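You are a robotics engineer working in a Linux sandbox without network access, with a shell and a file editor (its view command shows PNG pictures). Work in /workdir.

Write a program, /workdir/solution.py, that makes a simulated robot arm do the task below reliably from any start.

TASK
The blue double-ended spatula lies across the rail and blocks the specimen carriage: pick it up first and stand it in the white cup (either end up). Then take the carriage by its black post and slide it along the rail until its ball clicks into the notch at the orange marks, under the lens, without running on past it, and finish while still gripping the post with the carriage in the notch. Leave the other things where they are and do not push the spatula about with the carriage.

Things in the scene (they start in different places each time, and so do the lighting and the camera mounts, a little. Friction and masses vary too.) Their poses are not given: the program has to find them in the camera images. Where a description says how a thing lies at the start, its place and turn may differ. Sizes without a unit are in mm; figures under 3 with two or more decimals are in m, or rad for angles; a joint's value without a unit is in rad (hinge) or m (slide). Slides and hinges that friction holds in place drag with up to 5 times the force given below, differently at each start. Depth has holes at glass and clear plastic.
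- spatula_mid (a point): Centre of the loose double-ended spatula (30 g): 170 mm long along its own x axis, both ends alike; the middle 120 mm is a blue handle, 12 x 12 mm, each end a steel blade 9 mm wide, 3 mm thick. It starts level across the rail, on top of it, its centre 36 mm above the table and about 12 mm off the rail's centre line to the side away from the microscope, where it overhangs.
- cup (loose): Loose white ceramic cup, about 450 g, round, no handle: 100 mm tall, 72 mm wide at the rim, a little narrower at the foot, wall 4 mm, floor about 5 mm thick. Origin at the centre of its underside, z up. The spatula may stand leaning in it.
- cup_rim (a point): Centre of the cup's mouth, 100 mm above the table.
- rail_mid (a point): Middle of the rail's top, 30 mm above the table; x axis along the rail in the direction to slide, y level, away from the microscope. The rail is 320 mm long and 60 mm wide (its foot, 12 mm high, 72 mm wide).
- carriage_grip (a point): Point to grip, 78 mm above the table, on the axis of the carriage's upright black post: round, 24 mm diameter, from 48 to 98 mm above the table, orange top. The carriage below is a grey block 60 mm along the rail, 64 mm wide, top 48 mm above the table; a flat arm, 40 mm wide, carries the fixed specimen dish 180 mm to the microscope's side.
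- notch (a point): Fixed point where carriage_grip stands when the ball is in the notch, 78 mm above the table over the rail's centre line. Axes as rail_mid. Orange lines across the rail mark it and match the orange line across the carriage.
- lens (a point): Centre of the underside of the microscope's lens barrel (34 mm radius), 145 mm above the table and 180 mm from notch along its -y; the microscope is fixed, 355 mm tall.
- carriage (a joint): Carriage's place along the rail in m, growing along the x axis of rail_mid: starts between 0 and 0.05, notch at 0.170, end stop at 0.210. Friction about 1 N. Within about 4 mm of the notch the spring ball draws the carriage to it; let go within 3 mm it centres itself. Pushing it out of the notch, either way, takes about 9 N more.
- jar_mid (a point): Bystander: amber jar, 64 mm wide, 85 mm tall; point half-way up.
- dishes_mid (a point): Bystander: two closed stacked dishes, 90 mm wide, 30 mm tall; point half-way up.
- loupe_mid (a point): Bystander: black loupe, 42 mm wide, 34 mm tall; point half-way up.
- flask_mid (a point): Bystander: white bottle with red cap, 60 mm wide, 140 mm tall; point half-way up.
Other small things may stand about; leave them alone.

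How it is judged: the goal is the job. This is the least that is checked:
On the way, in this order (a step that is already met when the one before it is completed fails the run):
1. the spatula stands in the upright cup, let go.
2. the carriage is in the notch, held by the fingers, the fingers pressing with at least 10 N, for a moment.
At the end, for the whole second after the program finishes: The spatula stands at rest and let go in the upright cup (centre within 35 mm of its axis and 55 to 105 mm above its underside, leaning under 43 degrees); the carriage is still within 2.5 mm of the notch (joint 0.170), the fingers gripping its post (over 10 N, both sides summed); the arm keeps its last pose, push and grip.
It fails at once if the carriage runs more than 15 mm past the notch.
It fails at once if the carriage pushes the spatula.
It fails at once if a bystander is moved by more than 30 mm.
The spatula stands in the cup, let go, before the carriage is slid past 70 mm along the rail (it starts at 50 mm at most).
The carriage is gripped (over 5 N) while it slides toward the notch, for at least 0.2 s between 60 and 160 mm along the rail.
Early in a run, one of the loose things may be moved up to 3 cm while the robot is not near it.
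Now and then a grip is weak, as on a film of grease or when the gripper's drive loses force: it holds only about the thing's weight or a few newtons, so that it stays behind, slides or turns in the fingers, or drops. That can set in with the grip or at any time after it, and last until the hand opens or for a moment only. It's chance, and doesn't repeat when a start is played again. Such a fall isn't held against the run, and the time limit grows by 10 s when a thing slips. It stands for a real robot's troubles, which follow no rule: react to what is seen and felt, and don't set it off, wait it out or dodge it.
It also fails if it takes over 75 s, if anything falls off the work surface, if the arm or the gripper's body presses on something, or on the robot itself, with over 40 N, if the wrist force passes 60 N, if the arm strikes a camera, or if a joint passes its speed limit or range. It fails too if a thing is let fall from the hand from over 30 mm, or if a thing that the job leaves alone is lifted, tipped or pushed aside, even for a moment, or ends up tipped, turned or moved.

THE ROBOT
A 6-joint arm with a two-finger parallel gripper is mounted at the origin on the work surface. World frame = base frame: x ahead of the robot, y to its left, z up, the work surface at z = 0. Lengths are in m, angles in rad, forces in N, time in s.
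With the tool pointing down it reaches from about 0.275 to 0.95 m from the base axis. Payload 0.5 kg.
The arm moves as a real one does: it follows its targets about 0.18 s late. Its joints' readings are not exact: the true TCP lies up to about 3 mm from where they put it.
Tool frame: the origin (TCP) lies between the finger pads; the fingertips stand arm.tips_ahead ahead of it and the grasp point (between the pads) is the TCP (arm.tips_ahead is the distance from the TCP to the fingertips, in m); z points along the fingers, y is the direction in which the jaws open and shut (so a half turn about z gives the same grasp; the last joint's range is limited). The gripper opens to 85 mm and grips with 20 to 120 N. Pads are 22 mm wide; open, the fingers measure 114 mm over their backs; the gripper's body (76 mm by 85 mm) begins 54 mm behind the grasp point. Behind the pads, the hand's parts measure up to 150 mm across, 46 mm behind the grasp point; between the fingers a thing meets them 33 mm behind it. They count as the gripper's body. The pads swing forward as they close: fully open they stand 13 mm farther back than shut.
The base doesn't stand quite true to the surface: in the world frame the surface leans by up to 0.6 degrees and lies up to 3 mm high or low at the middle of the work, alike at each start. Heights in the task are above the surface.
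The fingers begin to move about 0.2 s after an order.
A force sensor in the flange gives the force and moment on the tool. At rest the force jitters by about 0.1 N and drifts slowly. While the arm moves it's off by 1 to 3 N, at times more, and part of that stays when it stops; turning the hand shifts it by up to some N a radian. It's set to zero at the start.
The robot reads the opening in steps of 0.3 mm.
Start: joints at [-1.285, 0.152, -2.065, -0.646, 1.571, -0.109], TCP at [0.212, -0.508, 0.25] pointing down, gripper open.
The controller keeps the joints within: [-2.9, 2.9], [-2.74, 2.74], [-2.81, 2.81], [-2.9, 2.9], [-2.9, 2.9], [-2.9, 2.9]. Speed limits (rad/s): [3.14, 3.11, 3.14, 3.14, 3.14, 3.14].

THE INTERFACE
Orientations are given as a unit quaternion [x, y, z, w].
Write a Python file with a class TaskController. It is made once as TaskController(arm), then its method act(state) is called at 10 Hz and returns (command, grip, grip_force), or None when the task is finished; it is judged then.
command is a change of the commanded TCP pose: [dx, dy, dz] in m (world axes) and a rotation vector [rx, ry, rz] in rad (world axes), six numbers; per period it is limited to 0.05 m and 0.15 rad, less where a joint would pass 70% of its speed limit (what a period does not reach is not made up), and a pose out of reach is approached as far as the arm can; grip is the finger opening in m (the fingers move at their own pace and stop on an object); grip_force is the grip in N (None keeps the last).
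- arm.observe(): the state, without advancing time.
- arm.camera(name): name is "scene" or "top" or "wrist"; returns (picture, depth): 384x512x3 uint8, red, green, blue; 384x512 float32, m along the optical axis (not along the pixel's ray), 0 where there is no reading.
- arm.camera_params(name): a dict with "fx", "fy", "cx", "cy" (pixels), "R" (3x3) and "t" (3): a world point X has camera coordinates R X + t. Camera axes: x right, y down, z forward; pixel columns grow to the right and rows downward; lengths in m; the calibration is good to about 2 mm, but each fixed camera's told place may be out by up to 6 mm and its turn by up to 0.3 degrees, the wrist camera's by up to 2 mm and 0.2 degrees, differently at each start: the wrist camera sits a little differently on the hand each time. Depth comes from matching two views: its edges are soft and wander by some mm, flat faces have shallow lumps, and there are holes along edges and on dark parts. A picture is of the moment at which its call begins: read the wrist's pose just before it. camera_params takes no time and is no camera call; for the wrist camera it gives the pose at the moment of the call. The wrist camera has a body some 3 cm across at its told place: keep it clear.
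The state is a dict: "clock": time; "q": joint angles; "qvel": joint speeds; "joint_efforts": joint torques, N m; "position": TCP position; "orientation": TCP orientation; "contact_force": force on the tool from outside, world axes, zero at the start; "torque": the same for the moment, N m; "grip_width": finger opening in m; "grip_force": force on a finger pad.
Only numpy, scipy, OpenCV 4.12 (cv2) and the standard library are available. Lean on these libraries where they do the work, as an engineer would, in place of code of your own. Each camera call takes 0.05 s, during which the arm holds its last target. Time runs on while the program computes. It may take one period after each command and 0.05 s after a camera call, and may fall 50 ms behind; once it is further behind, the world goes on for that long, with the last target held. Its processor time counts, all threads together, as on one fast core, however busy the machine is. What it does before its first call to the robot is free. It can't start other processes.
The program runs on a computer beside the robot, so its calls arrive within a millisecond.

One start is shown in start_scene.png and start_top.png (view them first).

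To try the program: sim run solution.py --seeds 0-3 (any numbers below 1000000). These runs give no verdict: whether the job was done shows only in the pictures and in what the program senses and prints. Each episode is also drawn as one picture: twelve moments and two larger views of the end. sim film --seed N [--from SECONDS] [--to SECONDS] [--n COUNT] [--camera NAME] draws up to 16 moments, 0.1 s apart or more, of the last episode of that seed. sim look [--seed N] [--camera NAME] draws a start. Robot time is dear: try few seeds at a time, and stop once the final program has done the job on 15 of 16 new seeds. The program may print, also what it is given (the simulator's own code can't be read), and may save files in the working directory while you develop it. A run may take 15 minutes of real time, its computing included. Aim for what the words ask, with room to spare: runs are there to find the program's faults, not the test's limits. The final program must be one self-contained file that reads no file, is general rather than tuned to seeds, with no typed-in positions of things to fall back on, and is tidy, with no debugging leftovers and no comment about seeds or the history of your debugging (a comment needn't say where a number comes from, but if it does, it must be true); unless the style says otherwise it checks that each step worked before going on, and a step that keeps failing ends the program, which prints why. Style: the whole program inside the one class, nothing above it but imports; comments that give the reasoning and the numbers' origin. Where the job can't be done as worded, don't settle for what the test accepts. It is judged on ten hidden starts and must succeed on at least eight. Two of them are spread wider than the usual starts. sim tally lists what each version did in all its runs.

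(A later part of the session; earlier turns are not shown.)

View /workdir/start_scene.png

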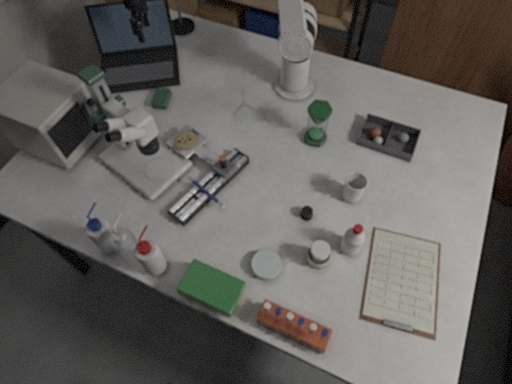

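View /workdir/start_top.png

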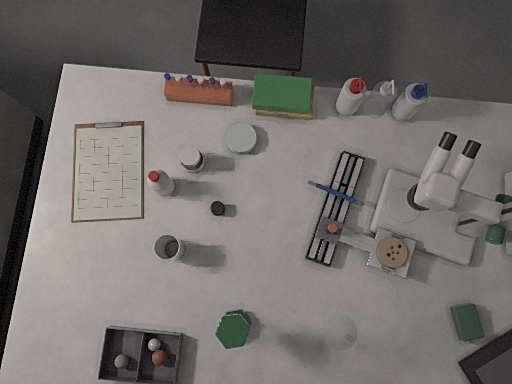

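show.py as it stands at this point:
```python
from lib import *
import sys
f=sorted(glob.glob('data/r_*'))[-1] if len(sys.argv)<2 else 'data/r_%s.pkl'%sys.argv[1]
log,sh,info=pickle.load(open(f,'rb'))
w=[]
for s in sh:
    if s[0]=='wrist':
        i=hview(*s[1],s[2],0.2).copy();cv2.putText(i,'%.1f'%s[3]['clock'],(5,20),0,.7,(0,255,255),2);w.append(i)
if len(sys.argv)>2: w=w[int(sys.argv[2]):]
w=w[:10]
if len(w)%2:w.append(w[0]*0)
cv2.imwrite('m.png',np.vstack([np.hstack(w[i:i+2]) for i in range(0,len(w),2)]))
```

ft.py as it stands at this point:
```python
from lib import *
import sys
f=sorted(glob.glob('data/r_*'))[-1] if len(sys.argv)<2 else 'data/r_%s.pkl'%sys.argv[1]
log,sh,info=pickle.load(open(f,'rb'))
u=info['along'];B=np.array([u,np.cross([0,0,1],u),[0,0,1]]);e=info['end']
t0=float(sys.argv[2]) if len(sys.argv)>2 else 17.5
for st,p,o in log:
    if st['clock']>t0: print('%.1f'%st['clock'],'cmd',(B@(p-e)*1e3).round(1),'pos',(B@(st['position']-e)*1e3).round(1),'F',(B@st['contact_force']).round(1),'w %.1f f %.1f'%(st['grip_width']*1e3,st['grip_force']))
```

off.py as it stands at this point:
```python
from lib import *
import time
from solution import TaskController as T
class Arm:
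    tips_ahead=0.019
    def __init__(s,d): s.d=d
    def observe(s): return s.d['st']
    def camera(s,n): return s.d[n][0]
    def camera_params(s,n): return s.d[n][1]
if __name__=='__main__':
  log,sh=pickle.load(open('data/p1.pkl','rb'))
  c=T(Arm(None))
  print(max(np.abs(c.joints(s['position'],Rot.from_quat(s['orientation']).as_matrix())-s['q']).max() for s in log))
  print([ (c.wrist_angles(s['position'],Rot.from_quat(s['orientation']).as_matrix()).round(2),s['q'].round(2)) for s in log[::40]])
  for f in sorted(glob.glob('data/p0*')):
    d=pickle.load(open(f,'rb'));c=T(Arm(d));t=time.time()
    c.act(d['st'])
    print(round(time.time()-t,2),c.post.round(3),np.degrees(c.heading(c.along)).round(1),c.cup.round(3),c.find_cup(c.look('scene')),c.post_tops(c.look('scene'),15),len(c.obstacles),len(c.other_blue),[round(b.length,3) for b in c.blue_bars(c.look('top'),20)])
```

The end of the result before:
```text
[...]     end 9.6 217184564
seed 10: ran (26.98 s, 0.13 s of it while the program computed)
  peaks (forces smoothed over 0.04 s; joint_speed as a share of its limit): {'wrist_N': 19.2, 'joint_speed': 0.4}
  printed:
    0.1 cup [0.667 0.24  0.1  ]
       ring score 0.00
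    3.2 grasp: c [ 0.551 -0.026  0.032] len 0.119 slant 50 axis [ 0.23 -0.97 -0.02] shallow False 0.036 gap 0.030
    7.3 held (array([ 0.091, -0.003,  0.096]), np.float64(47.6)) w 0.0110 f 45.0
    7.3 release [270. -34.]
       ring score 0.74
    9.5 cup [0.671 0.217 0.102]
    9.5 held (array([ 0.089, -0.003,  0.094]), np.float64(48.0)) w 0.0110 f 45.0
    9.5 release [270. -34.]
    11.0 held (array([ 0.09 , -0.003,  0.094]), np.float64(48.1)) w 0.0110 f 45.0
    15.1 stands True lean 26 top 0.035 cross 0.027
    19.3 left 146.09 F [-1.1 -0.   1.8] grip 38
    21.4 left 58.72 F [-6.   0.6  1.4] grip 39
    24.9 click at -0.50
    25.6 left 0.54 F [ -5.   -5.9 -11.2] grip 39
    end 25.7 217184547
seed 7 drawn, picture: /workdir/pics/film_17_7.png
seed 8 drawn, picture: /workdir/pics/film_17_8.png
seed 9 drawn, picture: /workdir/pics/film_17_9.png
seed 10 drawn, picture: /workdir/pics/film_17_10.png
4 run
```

```bash
cd /workdir; python3 show.py 217184564; cp m.png m1.png; python3 show.py 217184618; python3 ft.py 217184611 27.5
```

View /workdir/m1.png

View /workdir/m.png

View /workdir/pics/film_17_8.png

```text
27.6 cmd [-0.8  0.6  2.5] pos [-6.4  0.  -0.1] F [-11.2  -3.    0.8] w 23.3 f 38.2
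27.7 cmd [-0.4  0.6  2.5] pos [-6.   0.  -0.1] F [-10.8  -2.6   1. ] w 23.3 f 38.2
27.8 cmd [-0.   0.6  2.5] pos [-5.6  0.  -0. ] F [-11.   -2.5   1. ] w 23.3 f 38.2
27.9 cmd [0.4 0.6 2.5] pos [-5.2  0.  -0. ] F [-10.9  -2.9   1.3] w 23.3 f 38.2
28.0 cmd [0.8 0.6 2.5] pos [-4.8  0.  -0.1] F [-10.5  -2.9   0.7] w 23.3 f 38.2
28.1 cmd [1.2 0.6 2.5] pos [-4.4  0.  -0.1] F [-10.7  -2.7   1.1] w 23.3 f 38.2
28.2 cmd [1.6 0.6 2.5] pos [-4.  0. -0.] F [-10.3  -3.2   0.8] w 23.3 f 38.1
28.3 cmd [2.  0.6 2.5] pos [-3.6  0.  -0.1] F [-9.7 -2.7  0.7] w 23.3 f 38.1
28.4 cmd [2.4 0.6 2.5] pos [-3.1  0.  -0.1] F [-9.3 -2.7 -0.9] w 23.3 f 38.0
28.5 cmd [2.8 0.6 2.5] pos [-2.  0.  0.] F [-8.4 -1.7 -6.5] w 23.3 f 37.4
28.6 cmd [3.2 0.6 2.5] pos [-0.8  0.   0. ] F [ -6.7   0.4 -11. ] w 23.3 f 36.9
28.7 cmd [3.6 0.6 2.5] pos [0.1 0.  0. ] F [ -5.4   1.  -15.4] w 23.3 f 36.5
28.8 cmd [4.  0.6 2.5] pos [ 0.4 -0.   0. ] F [ -8.7   0.6 -15.2] w 23.3 f 36.5
28.9 cmd [4.4 0.6 2.5] pos [ 0.5 -0.   0. ] F [-10.1   0.9 -16.5] w 23.3 f 36.6
29.0 cmd [1.  0.6 2.5] pos [0.5 0.  0. ] F [-12.    0.4 -14. ] w 23.3 f 36.9
29.1 cmd [1.  0.6 2.5] pos [0.6 0.  0. ] F [-14.4  -0.9 -11.7] w 23.3 f 37.2
29.2 cmd [1.  0.6 2.5] pos [ 0.6 -0.  -0. ] F [-14.5  -0.6 -11.8] w 23.3 f 37.2
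29.3 cmd [1.  0.6 2.5] pos [0.6 0.  0. ] F [-14.2  -0.6 -11.7] w 23.3 f 37.2
29.4 cmd [1.  0.6 2.5] pos [0.6 0.  0. ] F [-14.2  -0.7 -12.1] w 23.3 f 37.2
29.5 cmd [1.  0.6 2.5] pos [ 0.6 -0.  -0. ] F [-13.9  -0.6 -11.9] w 23.3 f 37.2
29.6 cmd [1.  0.6 2.5] pos [ 0.6 -0.   0. ] F [-14.1  -0.8 -11.7] w 23.3 f 37.2
29.7 cmd [1.  0.6 2.5] pos [ 0.6 -0.  -0. ] F [-14.2  -0.9 -11.9] w 23.3 f 37.2
29.8 cmd [1.  0.6 2.5] pos [ 0.6 -0.  -0. ] F [-14.1  -0.4 -11.3] w 23.3 f 37.2
```

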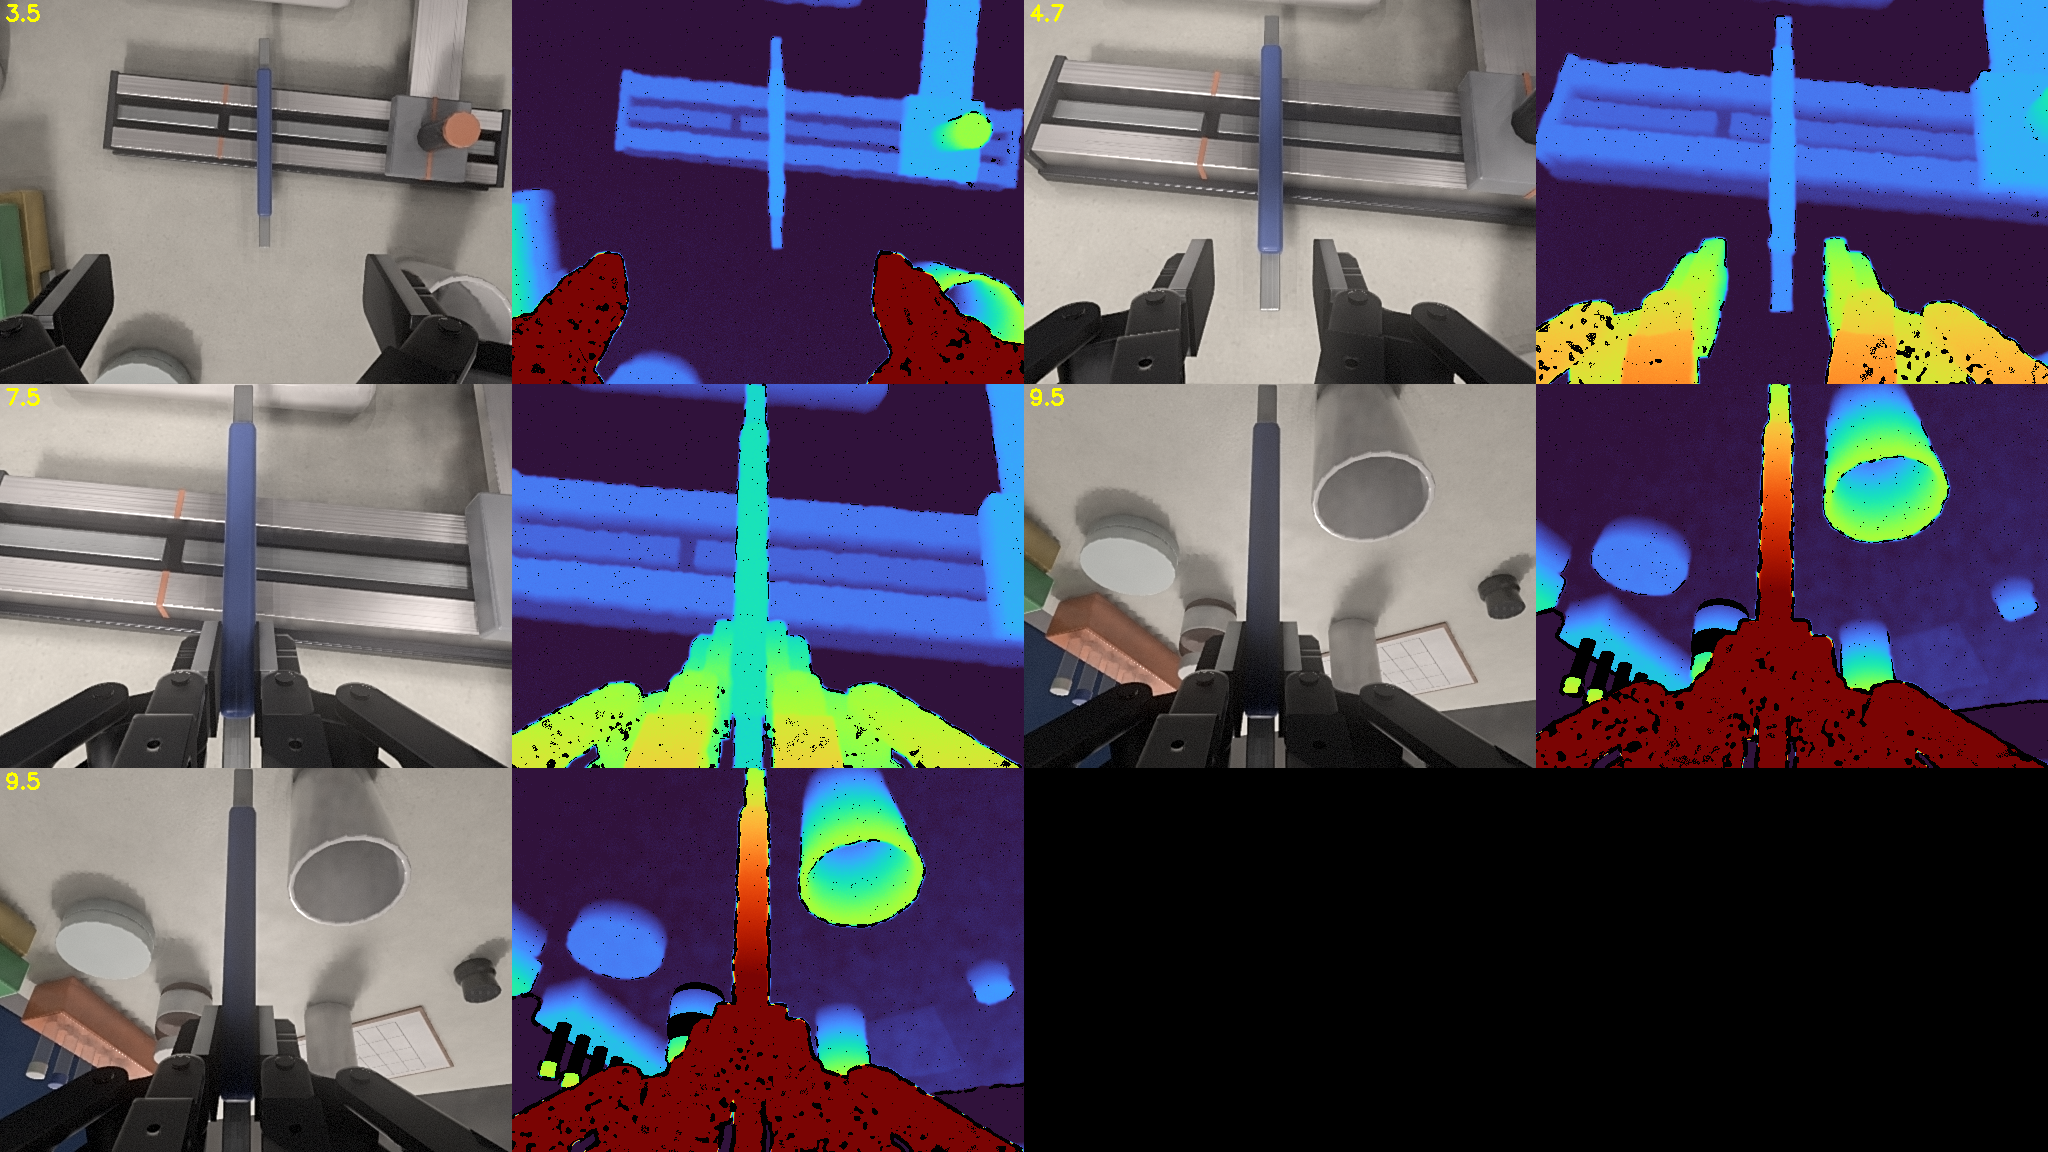

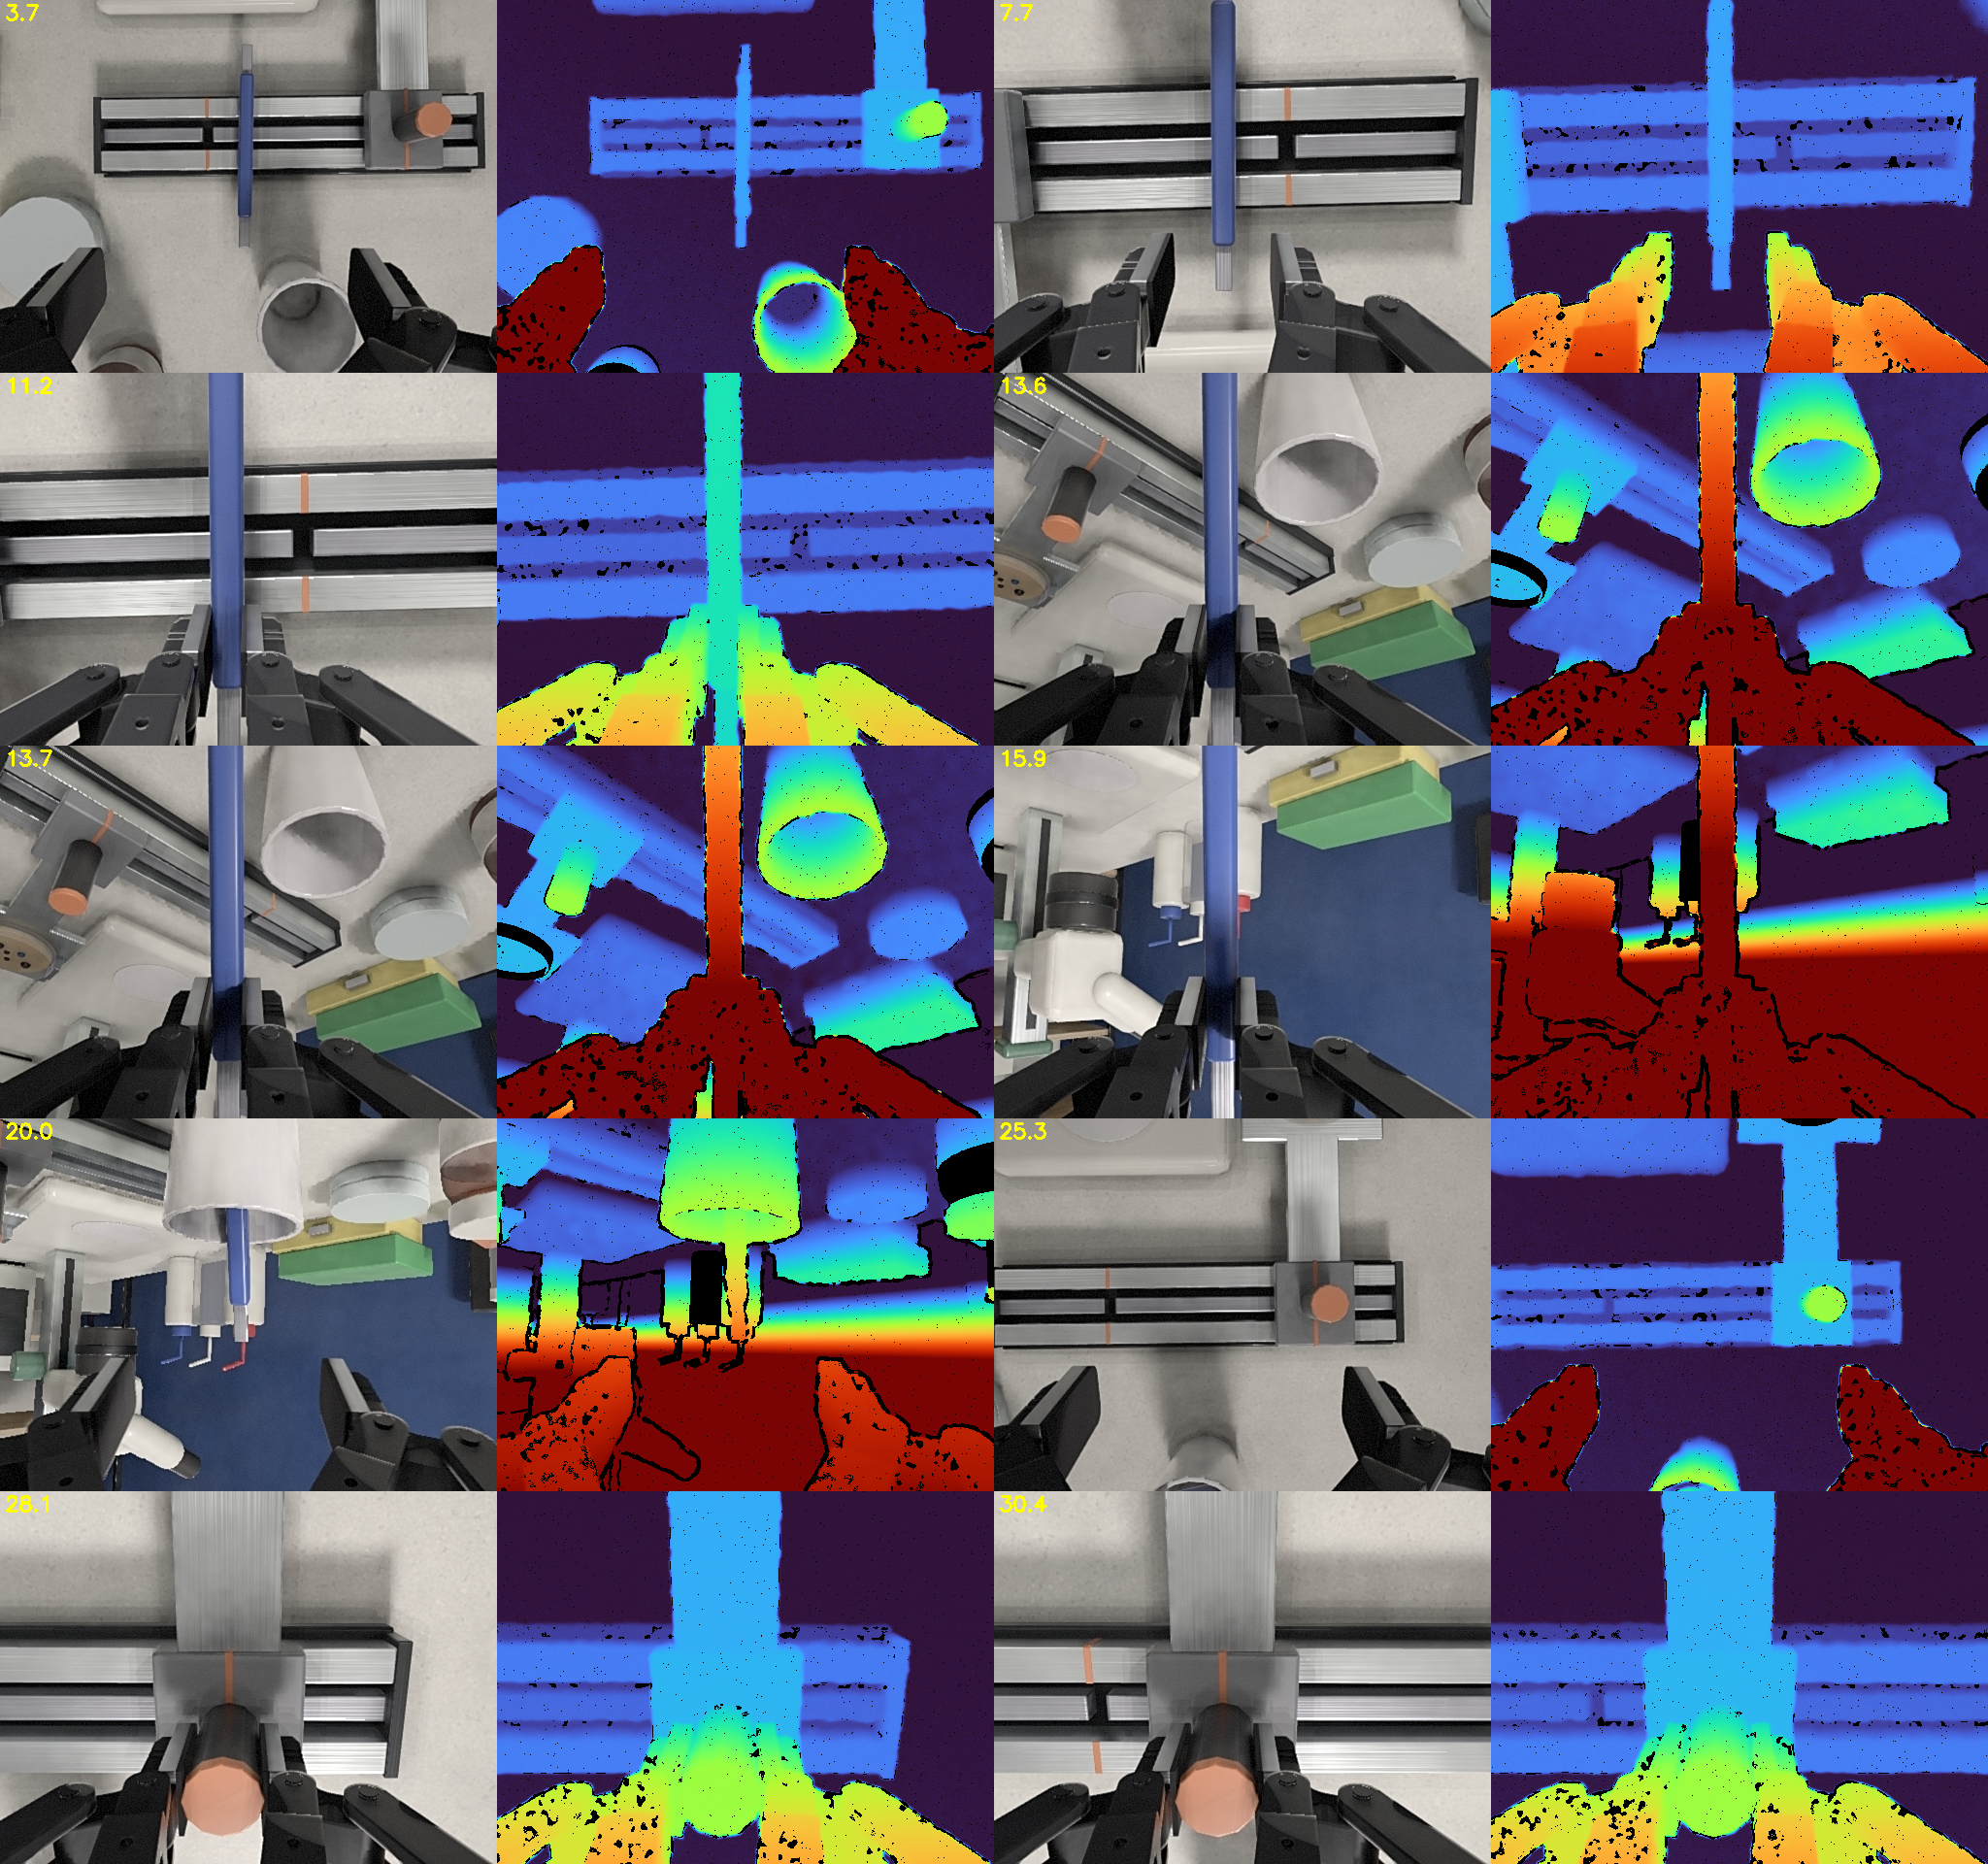

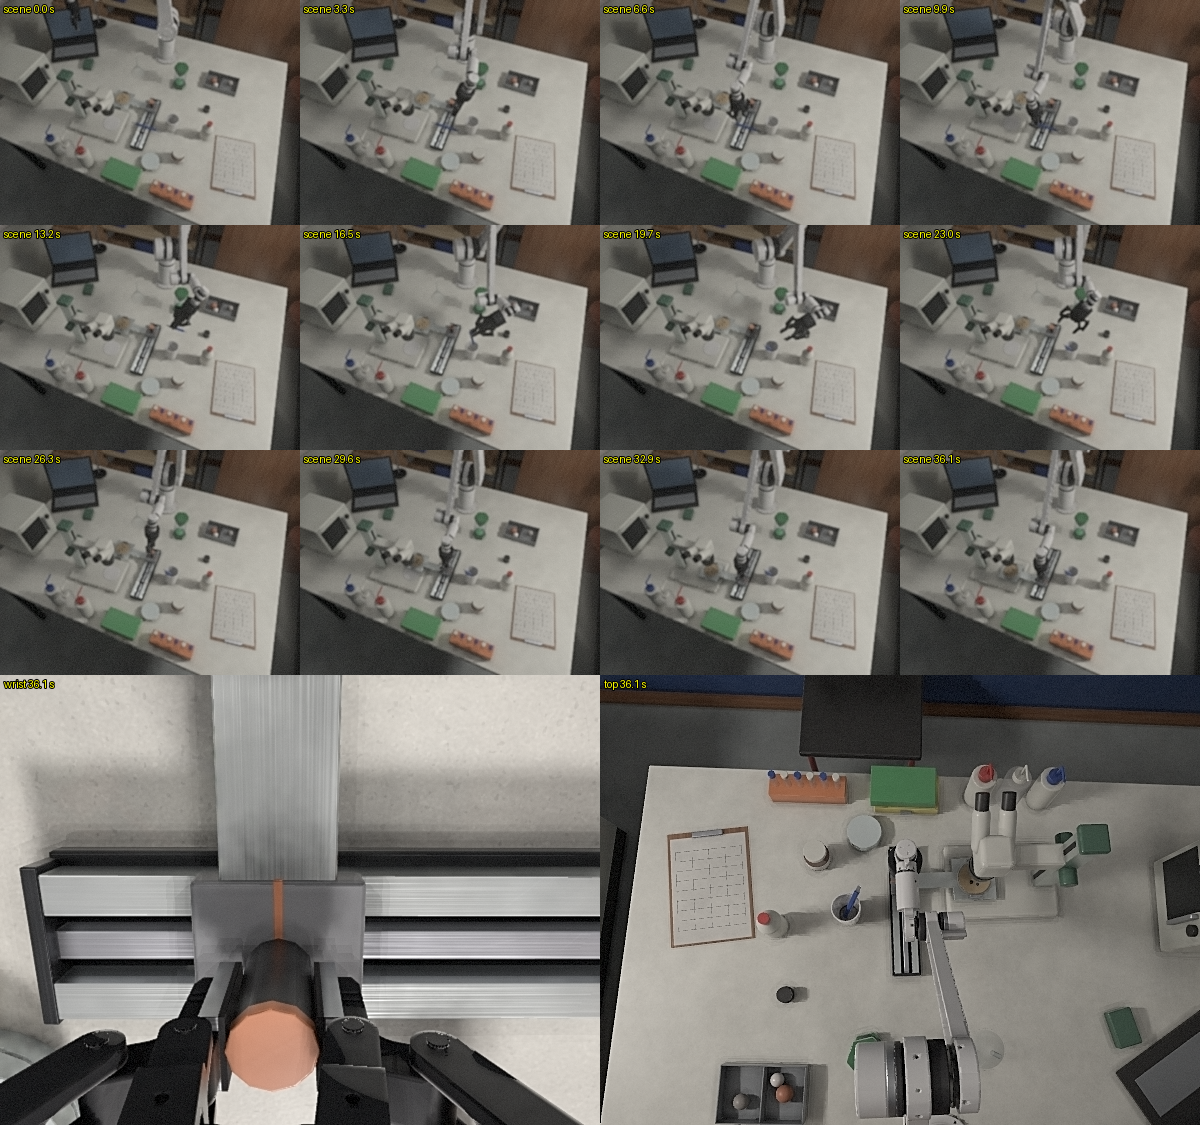

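```bash
cd /workdir; cat > off4.py <<'E'
from off import *
out=[]
for f in sorted(glob.glob('data/r_*'))[1:]:
  log,sh,info=pickle.load(open(f,'rb'))
  k=0
  for n,im,p,st in sh:
    if n!='wrist' or not 0.005<st['grip_width']<0.014: continue
    k+=1
    if k not in (1,3,4): continue
    c=T(Arm({'st':st,'wrist':(im,p)}));v=c.look('wrist')
    tb=v.valid&(np.abs(v.height)<.005)
    wb=np.median(im[0][tb],0); print(f,wb)
    I=cv2.GaussianBlur(im[0],(3,3),0)*(wb.mean()/wb)
    bl=(I[...,2]-I[...,0])/(I[...,2]+15)
    h=cv2.applyColorMap(np.clip(bl/.5*255,0,255).astype(np.uint8),cv2.COLORMAP_TURBO)
    out.append(np.vstack([im[0][:,190:310,::-1],h[:,190:310]]))
cv2.imwrite('m.png',np.hstack(out))
E
python3 off4.py
```

View /workdir/m.png

```text
data/r_216938252.pkl [196. 190. 188.]
data/r_216938252.pkl [179. 172. 170.]
data/r_216938252.pkl [176. 169. 167.]
data/r_217184547.pkl [187. 180. 172.]
data/r_217184547.pkl [190. 182. 173.]
data/r_217184547.pkl [185. 177. 169.]
data/r_217184564.pkl [184. 177. 168.]
data/r_217184564.pkl [173. 166. 157.]
data/r_217184611.pkl [196. 193. 187.]
data/r_217184611.pkl [172. 168. 162.]
data/r_217184611.pkl [206. 202. 197.]
data/r_217184618.pkl [183. 178. 171.]
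data/r_217184618.pkl [169. 165. 158.]
data/r_217184618.pkl [198. 193. 185.]
```

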